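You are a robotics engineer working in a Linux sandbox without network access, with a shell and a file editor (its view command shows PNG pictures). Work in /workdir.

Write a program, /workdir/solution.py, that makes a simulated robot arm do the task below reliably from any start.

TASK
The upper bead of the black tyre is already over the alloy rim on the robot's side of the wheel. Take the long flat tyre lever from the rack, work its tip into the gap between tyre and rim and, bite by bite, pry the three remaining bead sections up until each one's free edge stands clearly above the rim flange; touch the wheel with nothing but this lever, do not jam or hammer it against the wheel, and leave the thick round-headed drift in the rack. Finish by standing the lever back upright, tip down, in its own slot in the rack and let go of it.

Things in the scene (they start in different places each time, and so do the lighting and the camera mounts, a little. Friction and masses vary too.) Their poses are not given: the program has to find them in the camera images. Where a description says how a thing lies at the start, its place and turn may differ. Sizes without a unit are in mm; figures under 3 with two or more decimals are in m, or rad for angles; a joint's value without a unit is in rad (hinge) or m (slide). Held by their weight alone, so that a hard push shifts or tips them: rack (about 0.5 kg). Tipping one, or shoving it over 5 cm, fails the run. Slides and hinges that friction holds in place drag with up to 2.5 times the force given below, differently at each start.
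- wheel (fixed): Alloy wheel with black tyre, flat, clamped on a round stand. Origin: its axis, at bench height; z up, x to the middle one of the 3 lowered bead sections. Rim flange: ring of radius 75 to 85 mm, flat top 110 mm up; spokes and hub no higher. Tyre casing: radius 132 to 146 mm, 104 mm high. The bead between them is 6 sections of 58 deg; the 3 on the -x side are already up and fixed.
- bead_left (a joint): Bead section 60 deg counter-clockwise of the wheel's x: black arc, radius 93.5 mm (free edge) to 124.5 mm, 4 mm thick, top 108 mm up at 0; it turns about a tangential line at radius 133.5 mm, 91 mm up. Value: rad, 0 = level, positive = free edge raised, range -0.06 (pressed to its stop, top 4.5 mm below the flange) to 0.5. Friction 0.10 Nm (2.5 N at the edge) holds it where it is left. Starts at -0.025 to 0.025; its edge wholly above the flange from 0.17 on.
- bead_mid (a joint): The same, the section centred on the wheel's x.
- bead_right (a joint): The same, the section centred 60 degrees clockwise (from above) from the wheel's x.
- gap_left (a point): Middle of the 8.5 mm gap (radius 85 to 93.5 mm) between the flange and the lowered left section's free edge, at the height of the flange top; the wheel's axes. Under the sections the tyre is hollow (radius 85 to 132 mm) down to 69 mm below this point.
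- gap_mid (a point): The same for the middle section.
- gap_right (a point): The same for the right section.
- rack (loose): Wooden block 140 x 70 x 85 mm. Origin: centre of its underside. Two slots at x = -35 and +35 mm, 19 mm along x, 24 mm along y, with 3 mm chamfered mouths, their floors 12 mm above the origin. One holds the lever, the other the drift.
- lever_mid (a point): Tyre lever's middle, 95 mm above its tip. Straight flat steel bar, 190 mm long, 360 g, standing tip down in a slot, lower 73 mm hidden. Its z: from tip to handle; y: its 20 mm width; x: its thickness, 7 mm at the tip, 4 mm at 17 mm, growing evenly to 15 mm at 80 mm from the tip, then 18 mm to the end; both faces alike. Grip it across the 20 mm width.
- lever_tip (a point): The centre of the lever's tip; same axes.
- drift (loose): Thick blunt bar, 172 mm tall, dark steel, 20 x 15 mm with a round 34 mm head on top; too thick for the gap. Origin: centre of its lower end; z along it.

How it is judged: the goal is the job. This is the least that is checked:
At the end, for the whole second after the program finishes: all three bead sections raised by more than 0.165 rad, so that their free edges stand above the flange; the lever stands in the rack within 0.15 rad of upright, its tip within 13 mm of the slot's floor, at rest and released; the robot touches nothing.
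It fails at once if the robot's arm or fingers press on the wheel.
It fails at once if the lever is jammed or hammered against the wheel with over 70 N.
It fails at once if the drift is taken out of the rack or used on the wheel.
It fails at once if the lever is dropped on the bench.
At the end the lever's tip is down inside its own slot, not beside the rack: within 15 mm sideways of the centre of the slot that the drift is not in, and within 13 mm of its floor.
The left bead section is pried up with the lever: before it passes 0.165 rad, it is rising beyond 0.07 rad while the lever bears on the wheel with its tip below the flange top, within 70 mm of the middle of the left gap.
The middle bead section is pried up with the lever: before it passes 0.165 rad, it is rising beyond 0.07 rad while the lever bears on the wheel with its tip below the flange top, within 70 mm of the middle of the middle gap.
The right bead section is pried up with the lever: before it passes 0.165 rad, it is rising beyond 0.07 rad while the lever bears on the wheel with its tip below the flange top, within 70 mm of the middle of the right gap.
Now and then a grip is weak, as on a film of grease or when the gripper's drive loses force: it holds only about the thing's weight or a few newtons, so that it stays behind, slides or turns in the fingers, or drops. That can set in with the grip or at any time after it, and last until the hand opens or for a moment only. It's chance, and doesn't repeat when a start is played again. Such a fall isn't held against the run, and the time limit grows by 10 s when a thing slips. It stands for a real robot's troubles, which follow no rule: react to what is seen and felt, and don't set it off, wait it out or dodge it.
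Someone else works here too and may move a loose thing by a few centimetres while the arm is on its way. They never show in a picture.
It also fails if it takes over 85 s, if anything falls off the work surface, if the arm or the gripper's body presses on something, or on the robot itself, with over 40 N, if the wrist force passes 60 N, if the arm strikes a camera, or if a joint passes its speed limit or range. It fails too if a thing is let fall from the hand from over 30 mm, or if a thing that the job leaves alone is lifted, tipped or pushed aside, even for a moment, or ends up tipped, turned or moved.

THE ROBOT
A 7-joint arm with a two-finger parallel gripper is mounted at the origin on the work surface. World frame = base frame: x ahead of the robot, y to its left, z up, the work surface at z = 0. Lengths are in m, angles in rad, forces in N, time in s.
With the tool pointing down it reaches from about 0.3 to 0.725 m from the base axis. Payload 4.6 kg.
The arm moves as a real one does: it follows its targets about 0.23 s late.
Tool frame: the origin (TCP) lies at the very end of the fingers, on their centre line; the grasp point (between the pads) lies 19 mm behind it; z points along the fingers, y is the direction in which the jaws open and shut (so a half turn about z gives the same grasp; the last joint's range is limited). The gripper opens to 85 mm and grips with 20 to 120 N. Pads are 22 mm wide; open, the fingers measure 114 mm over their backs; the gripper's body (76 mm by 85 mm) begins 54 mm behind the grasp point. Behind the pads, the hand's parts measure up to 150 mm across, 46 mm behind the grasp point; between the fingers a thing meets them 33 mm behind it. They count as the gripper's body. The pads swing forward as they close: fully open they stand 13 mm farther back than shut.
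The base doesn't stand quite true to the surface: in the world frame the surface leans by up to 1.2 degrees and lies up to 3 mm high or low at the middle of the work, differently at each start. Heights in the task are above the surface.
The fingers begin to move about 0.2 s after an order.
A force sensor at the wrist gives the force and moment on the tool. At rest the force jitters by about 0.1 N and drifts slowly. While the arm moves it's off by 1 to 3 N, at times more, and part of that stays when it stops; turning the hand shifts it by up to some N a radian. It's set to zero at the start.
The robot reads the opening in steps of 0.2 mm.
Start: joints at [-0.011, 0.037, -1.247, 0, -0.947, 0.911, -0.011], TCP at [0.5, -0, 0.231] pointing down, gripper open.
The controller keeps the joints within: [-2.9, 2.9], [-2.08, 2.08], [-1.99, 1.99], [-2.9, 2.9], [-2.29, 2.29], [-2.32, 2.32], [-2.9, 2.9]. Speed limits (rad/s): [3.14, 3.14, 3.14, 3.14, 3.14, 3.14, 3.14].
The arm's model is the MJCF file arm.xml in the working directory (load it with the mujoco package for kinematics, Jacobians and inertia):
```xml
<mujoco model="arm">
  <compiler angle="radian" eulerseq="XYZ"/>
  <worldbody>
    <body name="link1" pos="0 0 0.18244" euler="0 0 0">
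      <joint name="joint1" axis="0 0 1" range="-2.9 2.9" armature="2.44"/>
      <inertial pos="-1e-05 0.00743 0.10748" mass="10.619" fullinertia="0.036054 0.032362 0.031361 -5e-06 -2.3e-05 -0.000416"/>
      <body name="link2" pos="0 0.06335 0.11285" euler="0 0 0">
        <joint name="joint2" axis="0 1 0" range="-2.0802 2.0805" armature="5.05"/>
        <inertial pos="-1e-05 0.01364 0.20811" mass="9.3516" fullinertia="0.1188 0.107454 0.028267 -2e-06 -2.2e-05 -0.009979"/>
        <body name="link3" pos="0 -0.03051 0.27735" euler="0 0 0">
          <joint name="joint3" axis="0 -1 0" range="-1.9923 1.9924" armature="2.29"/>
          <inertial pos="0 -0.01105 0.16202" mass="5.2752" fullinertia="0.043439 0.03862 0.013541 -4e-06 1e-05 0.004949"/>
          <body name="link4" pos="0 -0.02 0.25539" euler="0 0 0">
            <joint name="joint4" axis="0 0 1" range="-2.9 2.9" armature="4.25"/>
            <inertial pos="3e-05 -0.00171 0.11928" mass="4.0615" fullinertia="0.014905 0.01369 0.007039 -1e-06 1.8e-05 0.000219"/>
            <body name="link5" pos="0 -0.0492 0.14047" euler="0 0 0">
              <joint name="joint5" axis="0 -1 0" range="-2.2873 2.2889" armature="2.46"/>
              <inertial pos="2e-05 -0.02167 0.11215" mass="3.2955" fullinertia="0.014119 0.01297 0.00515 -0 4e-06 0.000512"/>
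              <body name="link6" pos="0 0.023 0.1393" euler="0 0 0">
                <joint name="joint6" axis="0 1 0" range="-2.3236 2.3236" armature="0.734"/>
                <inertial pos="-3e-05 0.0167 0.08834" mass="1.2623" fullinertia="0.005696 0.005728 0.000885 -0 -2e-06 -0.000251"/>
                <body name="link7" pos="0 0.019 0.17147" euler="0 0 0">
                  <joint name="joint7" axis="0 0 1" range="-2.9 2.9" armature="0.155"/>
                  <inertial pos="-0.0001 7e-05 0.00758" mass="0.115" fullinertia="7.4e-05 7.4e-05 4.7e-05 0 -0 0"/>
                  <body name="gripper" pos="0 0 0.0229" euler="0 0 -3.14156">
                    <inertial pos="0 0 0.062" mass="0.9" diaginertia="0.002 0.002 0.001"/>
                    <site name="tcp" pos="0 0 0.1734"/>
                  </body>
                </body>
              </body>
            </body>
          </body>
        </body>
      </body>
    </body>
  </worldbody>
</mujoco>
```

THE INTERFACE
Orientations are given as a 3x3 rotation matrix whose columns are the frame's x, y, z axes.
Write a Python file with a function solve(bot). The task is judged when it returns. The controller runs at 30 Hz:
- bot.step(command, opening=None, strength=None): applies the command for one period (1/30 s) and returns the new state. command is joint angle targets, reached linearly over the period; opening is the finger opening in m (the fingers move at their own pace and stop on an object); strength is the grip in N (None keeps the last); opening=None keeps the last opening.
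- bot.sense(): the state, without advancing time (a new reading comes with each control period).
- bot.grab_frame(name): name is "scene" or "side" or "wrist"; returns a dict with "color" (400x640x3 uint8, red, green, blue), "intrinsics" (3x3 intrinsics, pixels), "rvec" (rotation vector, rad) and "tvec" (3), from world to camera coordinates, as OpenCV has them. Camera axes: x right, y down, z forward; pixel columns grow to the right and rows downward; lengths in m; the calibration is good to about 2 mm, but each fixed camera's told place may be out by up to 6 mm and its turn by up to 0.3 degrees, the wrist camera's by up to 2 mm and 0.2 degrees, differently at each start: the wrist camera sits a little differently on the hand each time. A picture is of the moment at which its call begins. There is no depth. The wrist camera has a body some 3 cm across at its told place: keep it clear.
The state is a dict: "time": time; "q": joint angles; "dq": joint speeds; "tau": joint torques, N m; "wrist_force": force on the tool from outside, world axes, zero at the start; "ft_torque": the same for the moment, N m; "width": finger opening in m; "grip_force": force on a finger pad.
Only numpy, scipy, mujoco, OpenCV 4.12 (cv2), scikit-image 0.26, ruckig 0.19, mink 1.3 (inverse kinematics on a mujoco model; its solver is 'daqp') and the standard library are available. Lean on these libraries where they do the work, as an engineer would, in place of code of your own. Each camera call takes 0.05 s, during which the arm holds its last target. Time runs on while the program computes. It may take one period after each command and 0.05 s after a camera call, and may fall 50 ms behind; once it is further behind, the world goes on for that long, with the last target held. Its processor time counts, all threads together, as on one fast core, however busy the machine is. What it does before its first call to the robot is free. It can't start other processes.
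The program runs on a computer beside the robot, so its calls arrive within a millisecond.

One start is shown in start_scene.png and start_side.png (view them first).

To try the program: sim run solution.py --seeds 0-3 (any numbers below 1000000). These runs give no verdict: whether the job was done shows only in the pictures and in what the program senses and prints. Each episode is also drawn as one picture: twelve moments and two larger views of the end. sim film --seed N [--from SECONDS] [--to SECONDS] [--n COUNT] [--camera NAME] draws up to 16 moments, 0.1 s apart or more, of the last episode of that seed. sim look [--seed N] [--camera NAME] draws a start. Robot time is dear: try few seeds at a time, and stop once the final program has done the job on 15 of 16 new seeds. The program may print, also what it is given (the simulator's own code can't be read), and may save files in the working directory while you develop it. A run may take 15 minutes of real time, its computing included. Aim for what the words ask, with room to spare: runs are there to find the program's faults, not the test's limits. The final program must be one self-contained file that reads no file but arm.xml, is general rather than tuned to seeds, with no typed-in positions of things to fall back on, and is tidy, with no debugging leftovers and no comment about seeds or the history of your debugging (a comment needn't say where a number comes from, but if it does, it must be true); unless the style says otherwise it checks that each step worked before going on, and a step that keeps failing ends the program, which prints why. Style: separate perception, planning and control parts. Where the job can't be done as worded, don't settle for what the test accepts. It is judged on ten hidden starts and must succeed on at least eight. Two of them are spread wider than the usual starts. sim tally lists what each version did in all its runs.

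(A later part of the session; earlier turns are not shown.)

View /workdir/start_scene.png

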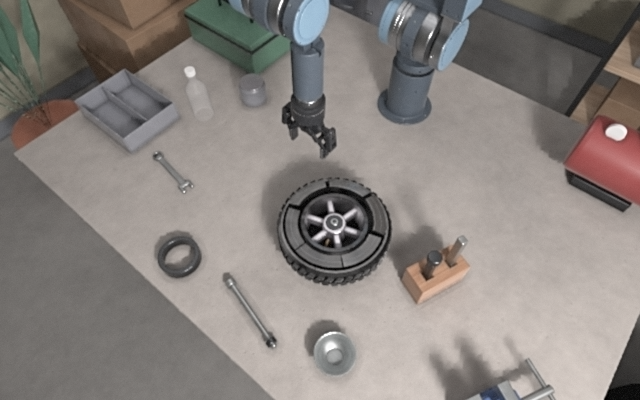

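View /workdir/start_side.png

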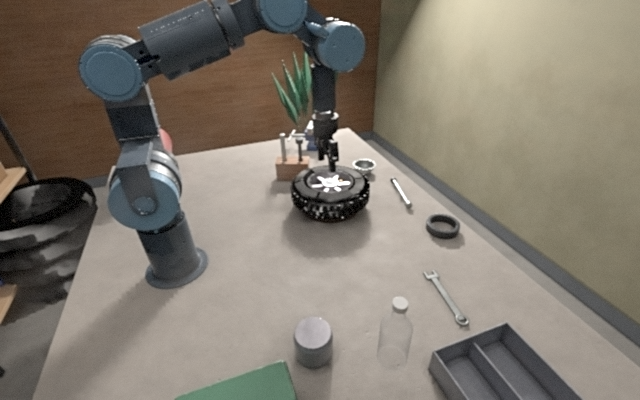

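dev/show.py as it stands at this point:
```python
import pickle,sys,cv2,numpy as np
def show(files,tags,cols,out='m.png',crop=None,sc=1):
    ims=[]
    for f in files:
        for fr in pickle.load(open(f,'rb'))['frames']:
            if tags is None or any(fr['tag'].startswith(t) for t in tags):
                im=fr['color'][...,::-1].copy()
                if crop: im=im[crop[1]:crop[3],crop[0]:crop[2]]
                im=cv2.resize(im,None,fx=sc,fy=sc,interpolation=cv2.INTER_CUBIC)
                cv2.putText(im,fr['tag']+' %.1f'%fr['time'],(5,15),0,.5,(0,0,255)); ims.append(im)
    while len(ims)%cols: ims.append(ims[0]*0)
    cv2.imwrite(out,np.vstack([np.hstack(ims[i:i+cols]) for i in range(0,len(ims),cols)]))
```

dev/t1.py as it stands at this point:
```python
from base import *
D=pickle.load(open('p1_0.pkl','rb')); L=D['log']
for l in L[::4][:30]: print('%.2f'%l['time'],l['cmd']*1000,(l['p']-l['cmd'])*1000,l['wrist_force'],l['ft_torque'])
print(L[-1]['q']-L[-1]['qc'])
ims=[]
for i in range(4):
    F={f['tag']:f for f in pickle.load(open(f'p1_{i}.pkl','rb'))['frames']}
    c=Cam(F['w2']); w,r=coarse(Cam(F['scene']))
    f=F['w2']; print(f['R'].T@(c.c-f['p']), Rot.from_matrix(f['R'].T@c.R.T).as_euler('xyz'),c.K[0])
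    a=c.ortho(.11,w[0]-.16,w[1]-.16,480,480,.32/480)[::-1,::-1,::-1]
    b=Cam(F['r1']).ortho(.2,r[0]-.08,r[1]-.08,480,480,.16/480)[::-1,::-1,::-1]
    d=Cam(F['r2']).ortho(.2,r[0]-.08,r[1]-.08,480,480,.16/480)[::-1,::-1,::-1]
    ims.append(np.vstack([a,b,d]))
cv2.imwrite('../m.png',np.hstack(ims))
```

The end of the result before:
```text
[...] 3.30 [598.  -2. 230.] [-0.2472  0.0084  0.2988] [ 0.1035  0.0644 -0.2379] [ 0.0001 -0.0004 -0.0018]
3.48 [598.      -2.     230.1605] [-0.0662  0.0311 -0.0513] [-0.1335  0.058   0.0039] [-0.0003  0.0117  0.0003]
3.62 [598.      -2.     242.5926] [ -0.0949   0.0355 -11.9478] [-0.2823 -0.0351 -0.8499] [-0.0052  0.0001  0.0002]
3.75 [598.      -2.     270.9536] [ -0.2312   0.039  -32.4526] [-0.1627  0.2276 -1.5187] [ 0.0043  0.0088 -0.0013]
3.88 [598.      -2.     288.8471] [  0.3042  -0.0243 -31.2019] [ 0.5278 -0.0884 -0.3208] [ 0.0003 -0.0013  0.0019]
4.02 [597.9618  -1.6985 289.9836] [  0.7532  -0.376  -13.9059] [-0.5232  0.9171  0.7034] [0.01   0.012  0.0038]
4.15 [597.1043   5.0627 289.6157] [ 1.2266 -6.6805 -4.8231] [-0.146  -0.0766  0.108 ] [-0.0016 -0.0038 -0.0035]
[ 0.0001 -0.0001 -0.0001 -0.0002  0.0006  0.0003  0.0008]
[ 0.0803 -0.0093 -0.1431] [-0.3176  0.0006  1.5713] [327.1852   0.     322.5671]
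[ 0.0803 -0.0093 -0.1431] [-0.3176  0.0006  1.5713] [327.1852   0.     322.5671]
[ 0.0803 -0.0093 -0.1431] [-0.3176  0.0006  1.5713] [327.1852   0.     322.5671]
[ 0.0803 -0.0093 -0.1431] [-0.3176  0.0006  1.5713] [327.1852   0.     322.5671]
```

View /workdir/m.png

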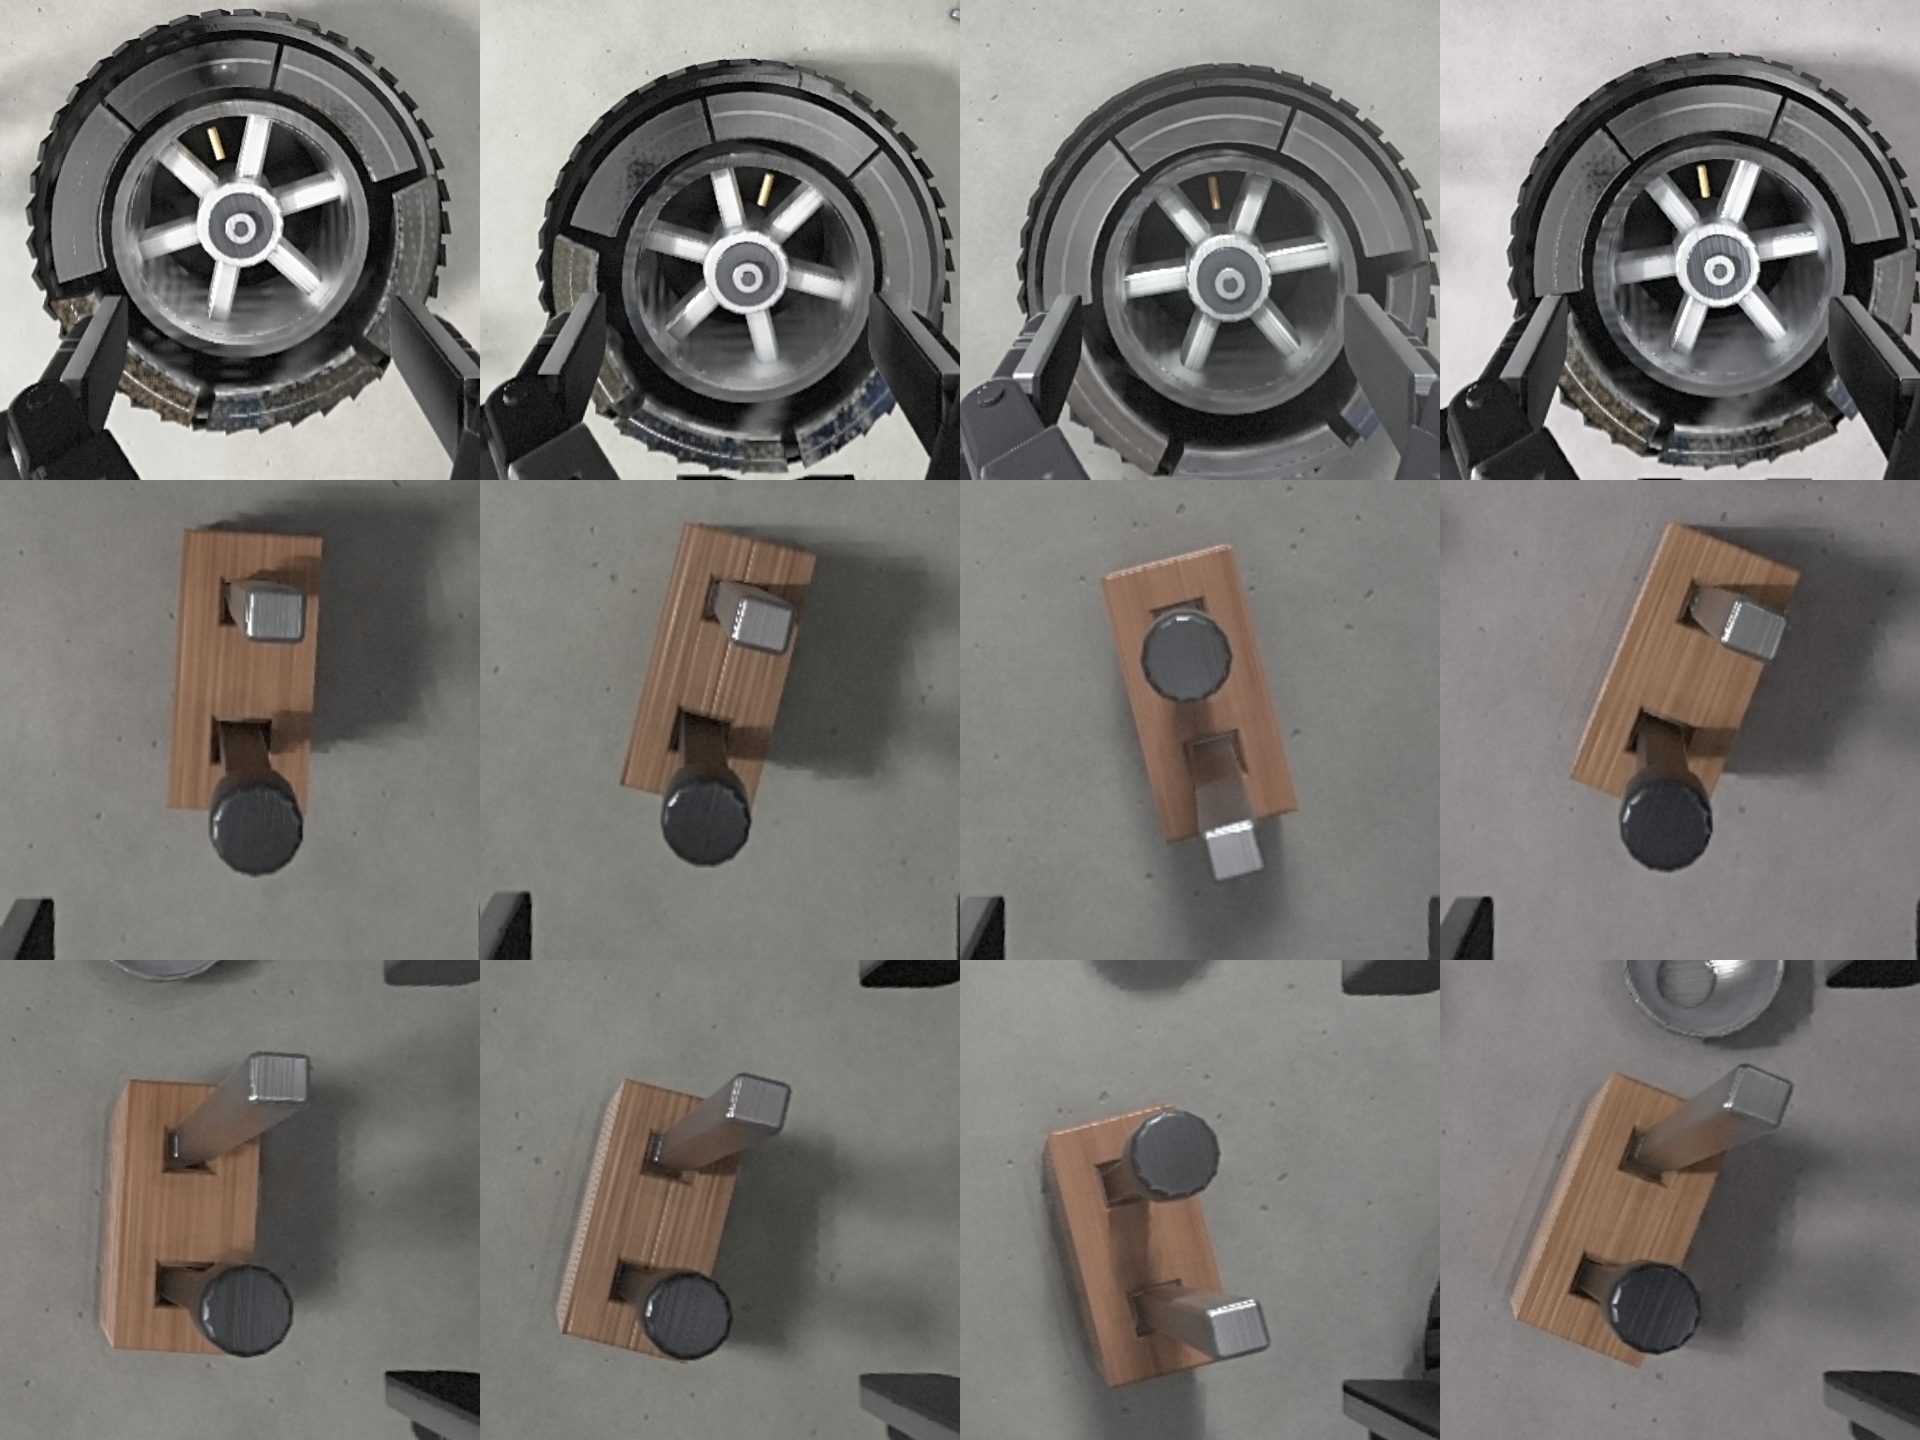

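```bash
cd /workdir/dev; cat > per.py <<'E'
from scipy.optimize import least_squares
from scipy.ndimage import map_coordinates, gaussian_filter1d
def rz(a): c,s=np.cos(a),np.sin(a); return np.array([[c,-s,0],[s,c,0],[0,0,1.]])
def samp(ch,uv): return map_coordinates(ch,[uv[...,1],uv[...,0]],order=1,mode='nearest')
def back(cam,uv,z):
    d=np.concatenate([uv,np.ones(uv.shape[:-1]+(1,))],-1)@np.linalg.inv(cam.K).T@cam.R
    return cam.c+d*((z-cam.c[2])/d[...,2])[...,None]
def edges(cam,ch,P,N,reach,step=.00025):
    s=np.arange(-reach,reach+step/2,step)
    pr=samp(ch,cam.proj(P[:,None]+s[None,:,None]*N[:,None]))
    g=-gaussian_filter1d(pr,.0006/step,axis=1,order=1,mode='nearest')
    i=g.argmax(1); return P+s[i][:,None]*N,g.max(1)
def fit_wheel(cam,w,z=.11):
    grey=cam.img.mean(2).astype(np.float32); lg=np.log(grey+10)
    res=.0015; n=141; o=w-res*(n//2)
    im=np.log(cam.ortho(z,o[0]-.03,o[1]-.03,n+40,n+40,res).mean(2).astype(np.float32)+10)
    r=np.hypot(*np.mgrid[-64:65,-64:65])*res
    a=((r>.078)&(r<.084))*1.; b=((r>.086)&(r<.092))*1.
    sc=cv2.matchTemplate(im,(a/a.sum()-b/b.sum()).astype(np.float32),cv2.TM_CCORR)
    c=np.r_[o-.03+res*(64+np.array(np.unravel_index(sc.argmax(),sc.shape))),z]
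    th=np.radians(np.arange(0,360,2.)); N=np.c_[np.cos(th),np.sin(th),0*th]
    for reach in (.005,.0025):
        E,g=edges(cam,grey,c+.085*N,N,reach); uv=cam.proj(E)
        f=lambda x:(np.linalg.norm(back(cam,uv,x[2])-x,axis=1)-.085)
        s=least_squares(f,c,loss='cauchy',f_scale=.0004,x_scale=.001); c=s.x
    inl=np.mean(abs(s.fun)<.0007)
    th=np.radians(np.arange(0,360,.5)); N=np.c_[np.cos(th),np.sin(th),0*th]
    pol=samp(lg,cam.proj(c-[0,0,.002]+N[:,None]*np.linspace(.097,.12,24)[None,:,None]))
    ring=pol[:,:6].mean(1); full=pol.mean(1)
    seam=(np.roll(full,5)+np.roll(full,-5))/2-full
    sc=np.roll(seam,60)+np.roll(seam,-60)
    box=sum(np.roll(ring,k) for k in range(-178,179))/357; box=box-np.roll(box,360)
    k=(sc+3*box).argmax()
    return c,(th[k]+np.pi)%(2*np.pi)-np.pi,inl,sc[k],box[k]
def wood(img):
    f=img.astype(np.float32); return (f[...,0]-f[...,2])/(f.sum(2)+30)
def fit_rack(cam,r,z=.085):
    res=.002;n=161;o=r[:2]-res*(n//2)
    m=(wood(cam.ortho(z,o[0],o[1],n,n,res))>.12).astype(np.uint8)
    m=cv2.morphologyEx(m,cv2.MORPH_OPEN,np.ones((3,3)))
    nn,l,st,ce=cv2.connectedComponentsWithStats(m); j=1+st[1:,4].argmax()
    (cx,cy),(a,b),ang=cv2.minAreaRect(np.argwhere(l==j).astype(np.float32))
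    yaw=np.radians(ang+(90 if b>a else 0)); yaw=(yaw+np.pi/2)%np.pi-np.pi/2
    x=np.r_[o+res*np.array([cx,cy]),z,yaw]
    ch=cam.img[...,0].astype(np.float32)-cam.img[...,2]
    for reach in (.012,.005,.003):
        R=rz(x[3]); cl=R.T@(cam.c-x[:3]); P=[];N=[]
        for ax,h,l in((0,.07,.035),(1,.035,.07)):
            for sg in(-1,1):
                t=np.arange(-l+.005,l-.004,.003); p=np.zeros((len(t),3)); p[:,ax]=sg*h; p[:,1-ax]=t
                if sg*cl[ax]>h: p[:,2]=-.085
                nn=np.zeros_like(p); nn[:,ax]=sg; P.append(p);N.append(nn)
        P=np.vstack(P);N=np.vstack(N)
        E,g=edges(cam,ch,x[:3]+P@R.T,N@R.T,reach); uv=cam.proj(E)
        def f(x):
            Q=(back(cam,uv,x[2]+P[:,2])-x[:3])@rz(x[3]); return ((Q-P)*N).sum(1)
        s=least_squares(f,x,loss='cauchy',f_scale=.0006,x_scale=[.001,.001,.001,.01]); x=s.x
    return x,np.mean(abs(s.fun)<.001)
E
cat > t2.py <<'E'
exec(open('base.py').read()+open('per.py').read())
ims=[]
for i in range(4):
    F={f['tag']:f for f in pickle.load(open(f'p1_{i}.pkl','rb'))['frames']}
    w,r=coarse(Cam(F['scene'])); print(i,w,r)
    for t in ['start','w1','w2']:
        t0=time.time(); print(t,*fit_wheel(Cam(F[t]),w),time.time()-t0)
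    row=[]
    for t in ['r1','r2']:
        t0=time.time(); c=Cam(F[t]); x,q=fit_rack(c,r); print(t,x,q,time.time()-t0)
        X,Y=np.meshgrid(np.linspace(-.08,.08,640),np.linspace(.04,-.04,320))
        uv=c.proj(x[:3]*[1,1,0]+np.stack([X,Y,0*X+.202],-1)@rz(x[3]).T).astype(np.float32)
        im=cv2.remap(c.img,uv[...,0],uv[...,1],cv2.INTER_CUBIC)[...,::-1].copy()
        for s in(-1,1): cv2.rectangle(im,(320+s*140-36,120),(320+s*140+36,200),(0,255,0))
        row.append(im)
    ims.append(np.hstack(row))
cv2.imwrite('../m.png',np.vstack(ims))
E
python t2.py
```

View /workdir/m.png

```text
0 [ 0.568 -0.002] [0.5714 0.3655]
start [ 0.5763 -0.0029  0.1126] 0.32288591161895086 0.8277777777777777 0.33438253 1.0892138 0.03087902069091797
w1 [ 0.5762 -0.0027  0.1127] 0.30543261909900776 0.9944444444444445 3.3195658 1.1710751 0.022208452224731445
w2 [ 0.5762 -0.0025  0.1126] 0.2967059728390362 0.9666666666666667 3.3825545 0.99210095 0.022318363189697266
r1 [ 0.5643  0.3583  0.0922 -0.0585] 0.9538461538461539 0.014307975769042969
r2 [ 0.5668  0.3592  0.093  -0.0623] 0.8692307692307693 0.01653122901916504
1 [ 0.544 -0.086] [0.3833 0.3595]
start [ 0.5163 -0.107   0.1055] -0.2792526803190931 0.8833333333333333 2.8996005 1.1552279 0.02458810806274414
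w1 [ 0.5173 -0.1055  0.107 ] -0.2792526803190931 0.9444444444444444 3.3777838 1.0688589 0.02151179313659668
w2 [ 0.5178 -0.1051  0.1074] -0.2792526803190931 0.7777777777777778 3.3414023 1.1242576 0.021168947219848633
r1 [ 0.3794  0.3701  0.0829 -0.2608] 0.5153846153846153 0.021514415740966797
r2 [ 0.3768  0.3567  0.0839 -0.2512] 0.8 0.016870737075805664
2 [0.492 0.05 ] [0.5533 0.3574]
start [0.4625 0.0298 0.1116] 0.15707963267948966 0.8111111111111111 1.6278486 0.86843014 0.020302772521972656
w1 [0.4623 0.0295 0.1114] 0.1658062789394612 0.9388888888888889 1.262223 0.63889194 0.021132946014404297
w2 [0.4621 0.0297 0.1115] 0.1658062789394612 0.9 1.5526204 1.0020282 0.021279573440551758
r1 [0.5324 0.3524 0.0831 0.2466] 0.8615384615384616 0.026957988739013672
r2 [0.5349 0.3513 0.0846 0.2475] 0.7153846153846154 0.015239477157592773
3 [ 0.58  -0.042] [0.5842 0.3827]
start [ 0.5579 -0.0699  0.1072] 0.1483529864195181 0.9333333333333333 0.76147246 0.89155364 0.020694971084594727
w1 [ 0.5581 -0.0694  0.1076] 0.15707963267948966 0.9944444444444445 3.2147937 1.177021 0.01858663558959961
w2 [ 0.5587 -0.0687  0.1081] 0.15707963267948966 0.7555555555555555 3.7100174 1.0765834 0.020287513732910156
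r1 [ 0.5753  0.3751  0.089  -0.3785] 0.8692307692307693 0.013113021850585938
r2 [ 0.5791  0.3764  0.0916 -0.3764] 0.8769230769230769 0.018512487411499023
```

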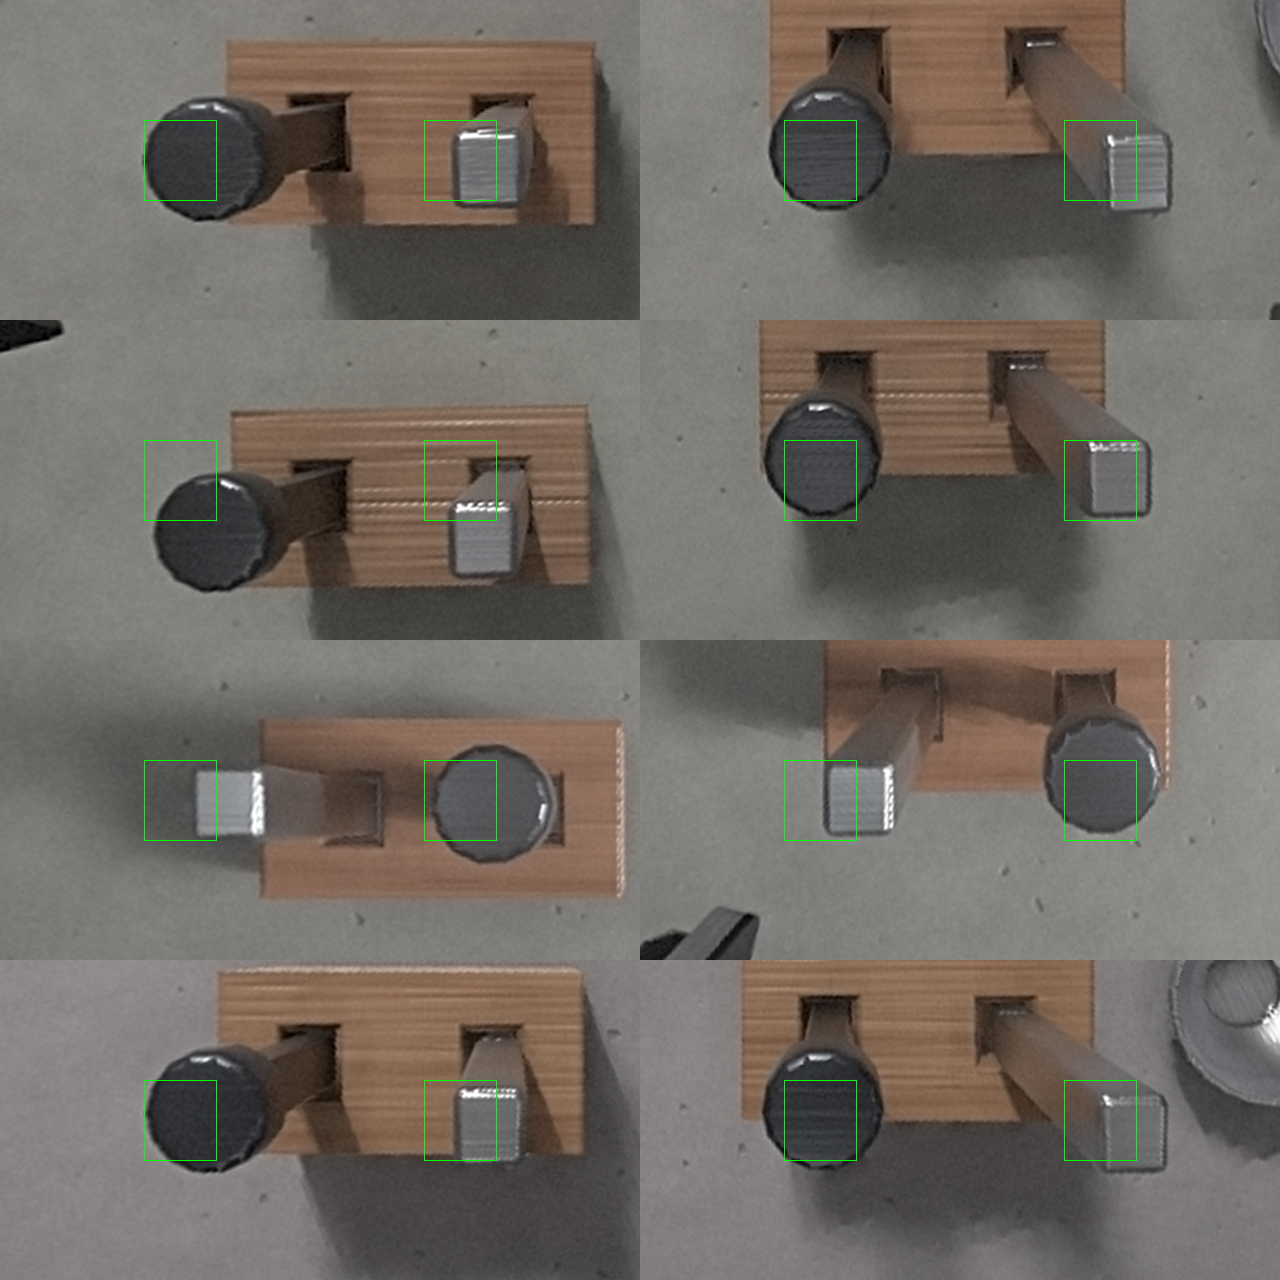

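```bash
cd /workdir/dev; python - <<'E'
s=open('per.py').read()
s=s.replace("m=cv2.morphologyEx(m,cv2.MORPH_OPEN,np.ones((3,3)))","m=cv2.morphologyEx(cv2.morphologyEx(m,cv2.MORPH_OPEN,np.ones((2,2))),cv2.MORPH_CLOSE,np.ones((7,7)))")
s+='''
def patch(cam,o,R,hx,hy,res):
    X,Y=np.meshgrid(np.arange(-hx,hx+res/2,res),np.arange(-hy,hy+res/2,res),indexing='ij')
    uv=cam.proj(o+np.stack([X,Y,0*X],-1)@R.T).astype(np.float32)
    return cv2.remap(cam.img,uv[...,0],uv[...,1],cv2.INTER_LINEAR).astype(np.float32)
def which(cam,x):
    R=rz(x[3]); v=[]
    for sg in(-1,1):
        p=patch(cam,x[:3]+R@[sg*.035,0,.099],R,.024,.018,.001).max(2)
        k=(np.hypot(*np.mgrid[-13:14,-13:14])<=13).astype(np.float32)
        v.append(cv2.matchTemplate(p,k/k.sum(),cv2.TM_CCORR).min())
    return (1 if v[1]>v[0] else -1),v
def top(cam,x,sg):
    R=rz(x[3]); o=x[:3]+R@[sg*.035,0,.117]; res=.0005
    p=np.minimum(patch(cam,o,R,.03,.024,res)[...,2],150)
    k=np.zeros((47,51),np.float32); k[6:-6,6:-6]=1
    sc=cv2.matchTemplate(p,k,cv2.TM_CCOEFF_NORMED); i=np.array(np.unravel_index(sc.argmax(),sc.shape))
    d=(i+[23,25])*res-[.03,.024]
    return o+R@np.r_[d,0],d,sc.max()
'''
open('per.py','w').write(s)
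E
cat > p2.py <<'E'
CAM=np.array([.0803,.0093,0])
def solve(bot):
    a=Arm(bot); c=a.snap('scene','scene'); w,r=coarse(c)
    a.move([w[0]-.03,w[1],.27],down(0),.8); a.wait(.4); W,wy,*q=fit_wheel(a.snap('w1'),w); print(W,wy,q)
    a.move([r[0]-.09,r[1]-.01,.27],down(0),1.3); a.wait(.4); c=a.snap('r1'); x,q=fit_rack(c,r); sg,v=which(c,x); print(x,q,sg,v)
    R=rz(x[3]); slot=x[:3]+R@[sg*.035,0,0]
    a.move(slot-R@CAM+[0,0,.16],down(x[3]),.7); a.wait(.4,opening=.06); c=a.snap('r2'); x,q=fit_rack(c,x); T,d,s=top(c,x,sg); print(x,q,T,d,s)
    R=rz(x[3]); slot=x[:3]+R@[sg*.035,0,0]
    lean=d[0]/.117*.8
    G=R@Rot.from_rotvec([0,lean,0]).as_matrix()@down(0)
    a.move(T-G[:,2]*.015,G,.7); a.wait(.3); print(fit_rack(a.snap('r3'),x))
    a.move(T+G[:,2]*.043,G,.7); a.wait(.4); print(fit_rack(a.snap('r4'),x)); a.wait(1.,opening=0,strength=120); a.snap('r5'); print(a.st)
    a.move(a.p+[0,0,.10],G,1.2); a.move(a.p+[0,0,.1],down(x[3]),.7); a.wait(.5); a.snap('h1'); a.snap('side','side'); a.snap('scene2','scene'); print(a.st)
    u=rz(wy)[:,0]
    a.move(W+.08*u+[0,0,.147+.08],down(wy),1.5); a.move(W+.08*u+[0,0,.147+.01],down(wy),.8); a.wait(.6); a.snap('h2'); print(fit_wheel(Cam(a.frames[-1]),W[:2]))
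    f0=np.mean([l['wrist_force'] for l in a.log[-6:]],0)
    for i in range(150):
        a.go(a.p-[0,0,.005*DT],a.R); f=a.st['wrist_force']-f0
        if f[2]>4: break
    a.wait(.7); a.snap('h3')
    for l in a.log[-40:]: print('%.2f'%l['time'],l['cmd'][2].round(5),(l['p']-l['cmd'])*1000,l['wrist_force']-f0,l['ft_torque'])
    a.move(a.p+[0,0,.01],a.R,.5)
    a.move(W+.0893*u+[0,0,.147+.01],down(wy),.5); a.wait(.5); a.snap('h4')
    a.save('p2')
E
cd ..; cat dev/base.py dev/per.py dev/p2.py > probe2.py; sim run probe2.py --seeds 0-1; cd dev;python -c "
from show import *
show([f'p2_{i}.pkl' for i in range(2)],['r2','r3','r4','r5','h1','h3'],3,'../m.png')"
```

View /workdir/m.png

```text
seed 0: ran (18.55 s)
  peaks (forces smoothed over 0.04 s; joint_speed as a share of its limit): {'wrist_N': 20.38, 'joint_speed': 0.39}
  printed:
    [ 0.5762 -0.0027  0.1128] 0.30543261909900776 [np.float64(1.0), np.float32(3.3397038), np.float32(1.1706564)]
    [ 0.5639  0.3579  0.0915 -0.06  ] 0.8846153846153846 1 [np.float32(55.90359), np.float32(56.693764)]
    [ 0.5644  0.3581  0.0922 -0.0586] 0.9076923076923077 [0.6089 0.3555 0.2092] [0.0095 0.    ] 0.6664604
    (array([ 0.5636,  0.3586,  0.0913, -0.0584]), np.float64(0.9692307692307692))
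    (array([ 0.564 ,  0.3586,  0.0918, -0.0595]), np.float64(0.8538461538461538))
    {'time': 7.4, 'q': array([ 0.5013,  0.8169, -0.5335,  0.0358, -0.4962,  1.3496,  0.5685]), 'dq': array([-0.0001,  0.0013,  0.0046,  0.    , -0.0065, -0.0052,  0.0004]), 'tau': array([  1.294 , -84.6116,  51.9848,  -4.231 ,   4.089 ,  -1.6318,  -0.1855]), 'wrist_force': array([-0.5133,  0.0884,  5.5069]), 'ft_torque': array([0.0249, 0.2668, 0.003 ]), 'grip_force': 117.1975564956665, 'width': 0.018645}
    {'time': 9.85, 'q': array([ 0.5225,  0.9499, -0.0903,  0.0005, -0.0121,  2.0873,  0.5811]), 'dq': array([ 0.0015, -0.0723, -0.0938, -0.002 ,  0.0009, -0.0477,  0.0001]), 'tau': array([  2.0192, -89.4085,  49.9975,  -4.1631,   7.4467,  -0.6807,   0.2251]), 'wrist_force': array([ 0.2465, -0.1375, -3.8186]), 'ft_torque': array([-0.008 ,  0.0426, -0.0099]), 'grip_force': 117.04924464225769, 'width': 0.018645}
    (array([ 0.5761, -0.0026,  0.1129]), np.float64(0.2967059728390362), np.float64(0.6111111111111112), np.float32(2.4517689), np.float32(0.74044156))
    14.35 0.26281 [0.1621 0.0012 1.4065] [-0.2901 -0.1957  0.1062] [0.0199 0.0631 0.0099]
    14.38 0.26265 [0.1969 0.0015 1.4717] [-0.3657 -0.2716 -0.1858] [0.0192 0.066  0.0128]
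    14.42 0.26248 [0.2287 0.0068 1.5286] [-0.1873  0.1395  0.2018] [0.0048 0.0664 0.0187]
    14.45 0.26231 [0.2657 0.0028 1.5925] [-0.4419 -0.268  -0.0011] [0.0183 0.0585 0.0124]
    14.48 0.26215 [ 0.2932 -0.0001  1.654 ] [-0.3061 -0.1457  0.1013] [0.0152 0.0526 0.0139]
    14.52 0.26198 [0.3005 0.0022 1.6656] [-0.394  -0.0637  0.1415] [0.0142 0.0621 0.0164]
    14.55 0.26181 [0.2743 0.0038 1.6206] [-0.3788 -0.2001  0.0769] [0.0077 0.0635 0.0155]
    14.58 0.26165 [0.2365 0.0042 1.5516] [-0.1143 -0.0157 -0.3898] [0.0055 0.0714 0.016 ]
    14.62 0.26148 [0.1985 0.0036 1.4835] [-0.2338 -0.3791 -0.0202] [0.0083 0.062  0.0094]
    14.65 0.26131 [ 0.1658 -0.0029  1.4116] [-0.3197 -0.3751 -0.2178] [0.0096 0.0665 0.019 ]
    14.68 0.26115 [ 0.1348 -0.0022  1.3586] [-0.3383 -0.0265 -0.2904] [0.0131 0.0614 0.0156]
    14.72 0.26098 [0.1105 0.0003 1.3119] [-0.2019 -0.3905 -0.0869] [0.0186 0.0626 0.0151]
    14.75 0.26081 [ 0.0942 -0.0076  1.2669] [-0.3889 -0.3757 -0.1547] [0.0115 0.0666 0.0108]
    14.78 0.26065 [ 0.078  -0.0034  1.2345] [-0.2757 -0.1077 -0.0461] [0.014  0.0677 0.0195]
    14.82 0.26048 [0.0669 0.0029 1.2031] [-0.2957 -0.2077 -0.1325] [0.0078 0.0583 0.0179]
    14.85 0.26031 [0.0521 0.0025 1.1697] [-0.2294 -0.4119 -0.1393] [0.0083 0.0526 0.0139]
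    14.88 0.26015 [0.0421 0.0012 1.1521] [-0.3171 -0.4166 -0.3413] [0.0043 0.0615 0.0115]
    14.92 0.25998 [0.0323 0.0033 1.1269] [ 0.0341 -0.5248 -0.3226] [0.0074 0.055  0.002 ]
    14.95 0.25981 [0.0448 0.0055 1.1334] [-0.4498 -0.3152  4.3406] [0.0248 0.1063 0.0117]
    14.98 0.25981 [0.1293 0.0028 1.0887] [-0.9589  0.0338  7.9089] [0.1006 0.2632 0.016 ]
    15.02 0.25981 [0.2009 0.0089 1.0669] [-1.5629 -0.0503 11.1221] [0.1586 0.4125 0.013 ]
    15.05 0.25981 [0.2603 0.0134 1.0397] [-1.6056 -0.0422 15.2098] [0.1829 0.5391 0.0176]
    15.08 0.25981 [0.2976 0.0046 1.021 ] [-2.1518  0.4374 16.8022] [0.2035 0.6219 0.0167]
    15.12 0.25981 [0.3164 0.012  1.0176] [-2.1148  0.0947 17.7768] [0.2136 0.6815 0.0203]
    15.15 0.25981 [0.3247 0.013  1.0109] [-2.6565  0.1816 19.1019] [0.2256 0.7222 0.023 ]
    15.18 0.25981 [0.3259 0.0049 0.9991] [-2.5242  0.3384 20.4854] [0.2329 0.7549 0.025 ]
    15.22 0.25981 [0.3279 0.0065 0.9929] [-2.42    0.1762 21.6181] [0.2364 0.777  0.0274]
    15.25 0.25981 [0.3276 0.0081 0.977 ] [-2.5424  0.2788 23.199 ] [0.2468 0.789  0.0316]
    15.28 0.25981 [0.3241 0.0077 0.9752] [-2.4503  0.2399 24.2576] [0.2403 0.8115 0.0322]
    15.32 0.25981 [0.3304 0.0107 0.9784] [-2.5069  0.0106 24.4542] [0.2365 0.8249 0.0199]
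    15.35 0.25981 [0.3209 0.0064 0.9753] [-2.6302 -0.0666 24.1815] [0.2448 0.8112 0.0284]
    15.38 0.25981 [0.3046 0.0102 0.9797] [-2.7381  0.0231 23.3421] [0.2319 0.7994 0.023 ]
    15.42 0.25981 [0.2997 0.0119 0.981 ] [-2.9513 -0.0384 22.8959] [0.2109 0.778  0.016 ]
    15.45 0.25981 [0.2776 0.0051 0.9763] [-2.2509  0.174  22.3396] [0.2006 0.7419 0.0248]
    15.48 0.25981 [0.2631 0.0075 0.99  ] [-2.6232  0.1091 21.7479] [0.1811 0.7319 0.029 ]
    15.52 0.25981 [0.253  0.0003 0.9936] [-2.5098 -0.3428 21.0829] [0.1734 0.7115 0.0216]
    15.55 0.25981 [ 0.2349 -0.001   0.9968] [-2.2428 -0.3942 20.2202] [0.1549 0.6784 0.0286]
    15.58 0.25981 [0.2257 0.0074 1.0062] [-2.074  -0.1705 19.7717] [0.1453 0.6557 0.023 ]
    15.62 0.25981 [0.2025 0.0033 1.0013] [-1.8998 -0.347  19.3631] [0.1255 0.6291 0.0179]
    15.65 0.25981 [ 0.1919 -0.0023  1.0081] [-1.7717 -0.4848 18.5422] [0.1066 0.6032 0.029 ]
    saved p2 0
seed 1: ran (21.55 s)
  peaks (forces smoothed over 0.04 s; joint_speed as a share of its limit): {'wrist_N': 0.85, 'joint_speed': 0.29}
  printed:
    [0.4623 0.0295 0.1114] 0.1658062789394612 [np.float64(0.9277777777777778), np.float32(1.2794418), np.float32(0.6397598)]
    [0.5343 0.3524 0.0846 0.2475] 0.9384615384615385 -1 [np.float32(90.60303), np.float32(86.852554)]
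    [0.5237 0.3336 0.1148 0.2427] 0.43846153846153846 [0.4798 0.315  0.2318] [-0.012  -0.0075] 0.44178215
    (array([0.5344, 0.3524, 0.0845, 0.2466]), np.float64(0.9538461538461539))
    (array([0.5345, 0.3524, 0.0849, 0.2479]), np.float64(0.8384615384615385))
    {'time': 7.4, 'q': array([ 0.592 ,  0.1767, -1.2132, -0.0282, -0.8314,  0.8429,  0.3452]), 'dq': array([-0.0003,  0.0002, -0.0004,  0.0003, -0.0034, -0.0007, -0.0002]), 'tau': array([ -3.759 , -54.2473,  47.3742,  -0.913 ,   3.8886,  -1.7537,   0.2386]), 'wrist_force': array([0.5058, 0.6597, 0.1503]), 'ft_torque': array([-0.0094,  0.0565,  0.0138]), 'grip_force': 0.0, 'width': 0.0}
    {'time': 9.85, 'q': array([ 0.5693,  0.4131, -0.5609, -0.0005, -0.7096,  1.4578,  0.3264]), 'dq': array([-0.0012,  0.0005,  0.0002,  0.0023,  0.0333,  0.0359, -0.0009]), 'tau': array([ -3.7446, -61.6401,  47.3054,  -0.2923,   8.5237,   1.2873,  -0.2274]), 'wrist_force': array([0.2241, 0.7024, 0.2501]), 'ft_torque': array([-0.0013, -0.0012,  0.0091]), 'grip_force': 0.0, 'width': 0.0}
    (array([0.4619, 0.0297, 0.1108]), np.float64(0.1658062789394612), np.float64(0.8055555555555556), np.float32(1.5548191), np.float32(0.69431543))
    17.35 0.24642 [ 0.0034 -0.0213  1.0967] [ 0.1115 -0.1459 -0.7879] [0.0045 0.0011 0.012 ]
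    17.38 0.24625 [ 0.001  -0.0198  1.0908] [ 0.1088  0.1445 -0.6888] [ 0.0056 -0.0031  0.001 ]
    17.42 0.24608 [ 0.0011 -0.0175  1.0879] [-0.0192 -0.0227 -0.4586] [ 0.0014 -0.0112  0.0144]
    17.45 0.24592 [ 0.0011 -0.018   1.0911] [ 0.0622  0.0869 -0.0735] [-0.0057 -0.0028  0.007 ]
    17.48 0.24575 [ 0.     -0.0181  1.0908] [ 0.2167 -0.0106 -0.3913] [-0.0022 -0.0071  0.0091]
    17.52 0.24558 [-0.0014 -0.0158  1.0896] [ 0.377  -0.2385 -0.4319] [0.001  0.0003 0.0031]
    17.55 0.24542 [ 0.0004 -0.0163  1.0909] [ 0.1461 -0.1314 -0.46  ] [ 0.0021 -0.0131  0.0107]
    17.58 0.24525 [ 0.001  -0.0152  1.0962] [ 0.4093 -0.1329 -0.3722] [ 0.0036 -0.0045  0.0077]
    17.62 0.24508 [ 0.0038 -0.0233  1.092 ] [ 0.0349  0.031  -0.4445] [0.0028 0.0012 0.0082]
    17.65 0.24492 [ 0.0004 -0.0204  1.0876] [ 0.0072 -0.2754 -0.4527] [ 0.0045 -0.0052  0.0068]
    17.68 0.24475 [-0.0019 -0.0241  1.0909] [-0.2036 -0.0833 -0.5196] [ 0.0055 -0.0055  0.0021]
    17.72 0.24458 [ 0.0035 -0.0195  1.0934] [ 0.2664  0.1254 -0.5591] [0.0005 0.0023 0.0057]
    17.75 0.24442 [-0.0028 -0.0183  1.0902] [ 0.3623 -0.1702 -0.1513] [0.0037 0.0041 0.0125]
    17.78 0.24425 [ 0.0003 -0.0197  1.0907] [ 0.3304  0.27   -0.3874] [ 0.0071 -0.0021  0.0138]
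    17.82 0.24408 [-0.0054 -0.0201  1.087 ] [ 0.0212  0.0231 -0.5715] [ 0.0029 -0.0071  0.0155]
    17.85 0.24392 [ 0.0012 -0.0165  1.0914] [ 0.4214  0.1699 -0.1625] [ 0.004  -0.0037  0.0221]
    17.88 0.24375 [ 0.0011 -0.0212  1.0937] [0.4    0.0469 0.0198] [ 0.0088 -0.0082  0.0122]
    17.92 0.24358 [ 0.0015 -0.0193  1.0945] [ 0.5185  0.1886 -0.275 ] [ 0.0053 -0.009   0.0128]
    17.95 0.24342 [ 0.0003 -0.0239  1.0875] [ 0.0837  0.1565 -0.2854] [ 0.0059 -0.0038  0.016 ]
    17.98 0.24342 [ 0.0004 -0.0158  0.9255] [ 0.0259  0.0494 -0.4682] [0.0064 0.0049 0.0149]
    18.02 0.24342 [ 0.0003 -0.0228  0.7628] [-0.0146  0.0366 -0.2926] [0.0034 0.0042 0.0128]
    18.05 0.24342 [-0.0024 -0.0175  0.6123] [ 0.13    0.0829 -0.2305] [-0.0007  0.005   0.0137]
    18.08 0.24342 [-0.0085 -0.0251  0.4806] [ 0.2875 -0.1331 -0.3605] [ 0.0088 -0.0007  0.012 ]
    18.12 0.24342 [-0.0114 -0.0166  0.3776] [ 0.3798 -0.1978 -0.2966] [ 0.0021 -0.0027  0.0075]
    18.15 0.24342 [-0.0133 -0.0193  0.2954] [ 0.1521 -0.1197 -0.4947] [0.0039 0.0021 0.0122]
    18.18 0.24342 [-0.0125 -0.0204  0.2275] [ 0.0324 -0.1085 -0.0223] [ 0.0007 -0.0012  0.0095]
    18.22 0.24342 [-0.0034 -0.0185  0.177 ] [ 0.2137 -0.1036 -0.005 ] [ 0.0047 -0.009   0.0055]
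    18.25 0.24342 [-0.0058 -0.014   0.1384] [ 0.3565 -0.3633 -0.0976] [ 0.0061 -0.0036  0.0116]
    18.28 0.24342 [-0.0037 -0.02    0.1044] [ 0.196  -0.2728  0.1257] [ 0.005  -0.0089  0.0142]
    18.32 0.24342 [ 0.0034 -0.0225  0.0884] [ 0.043  -0.1974 -0.289 ] [-0.007  -0.0071  0.0075]
    18.35 0.24342 [ 0.0008 -0.0119  0.0714] [ 0.3697 -0.3038 -0.2134] [-0.0037 -0.0079 -0.0002]
    18.38 0.24342 [ 0.0005 -0.0192  0.0547] [ 0.0217  0.1222 -0.1167] [ 0.0072 -0.0044  0.0127]
    18.42 0.24342 [ 0.0024 -0.018   0.0478] [-0.1188 -0.2618 -0.2365] [ 0.0017 -0.003   0.0009]
    18.45 0.24342 [ 0.0036 -0.0189  0.0381] [-0.1775 -0.0544 -0.1836] [ 0.0069 -0.0037 -0.0011]
    18.48 0.24342 [ 0.0034 -0.0209  0.0341] [ 0.0739 -0.266  -0.2223] [-0.0008 -0.0111  0.004 ]
    18.52 0.24342 [ 0.0035 -0.0162  0.0305] [ 0.1857 -0.2745 -0.1345] [-0.0021 -0.0057  0.0029]
    18.55 0.24342 [ 0.0032 -0.0197  0.0301] [ 0.0741 -0.1256 -0.2703] [ 0.0052 -0.0065  0.0084]
    18.58 0.24342 [ 0.0054 -0.0197  0.0287] [ 0.2269 -0.3144 -0.0773] [ 0.0011 -0.0023  0.0135]
    18.62 0.24342 [ 0.0018 -0.0156  0.0272] [ 0.4305  0.0108 -0.3327] [-0.0003 -0.0089  0.0002]
    18.65 0.24342 [-0.002  -0.0163  0.0217] [ 0.0879 -0.1246 -0.2263] [-0.0008 -0.0061  0.0094]
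    saved p2 1
seed 0 drawn, picture: /workdir/pics/film_7_0.png
seed 1 drawn, picture: /workdir/pics/film_7_1.png
2 run
```

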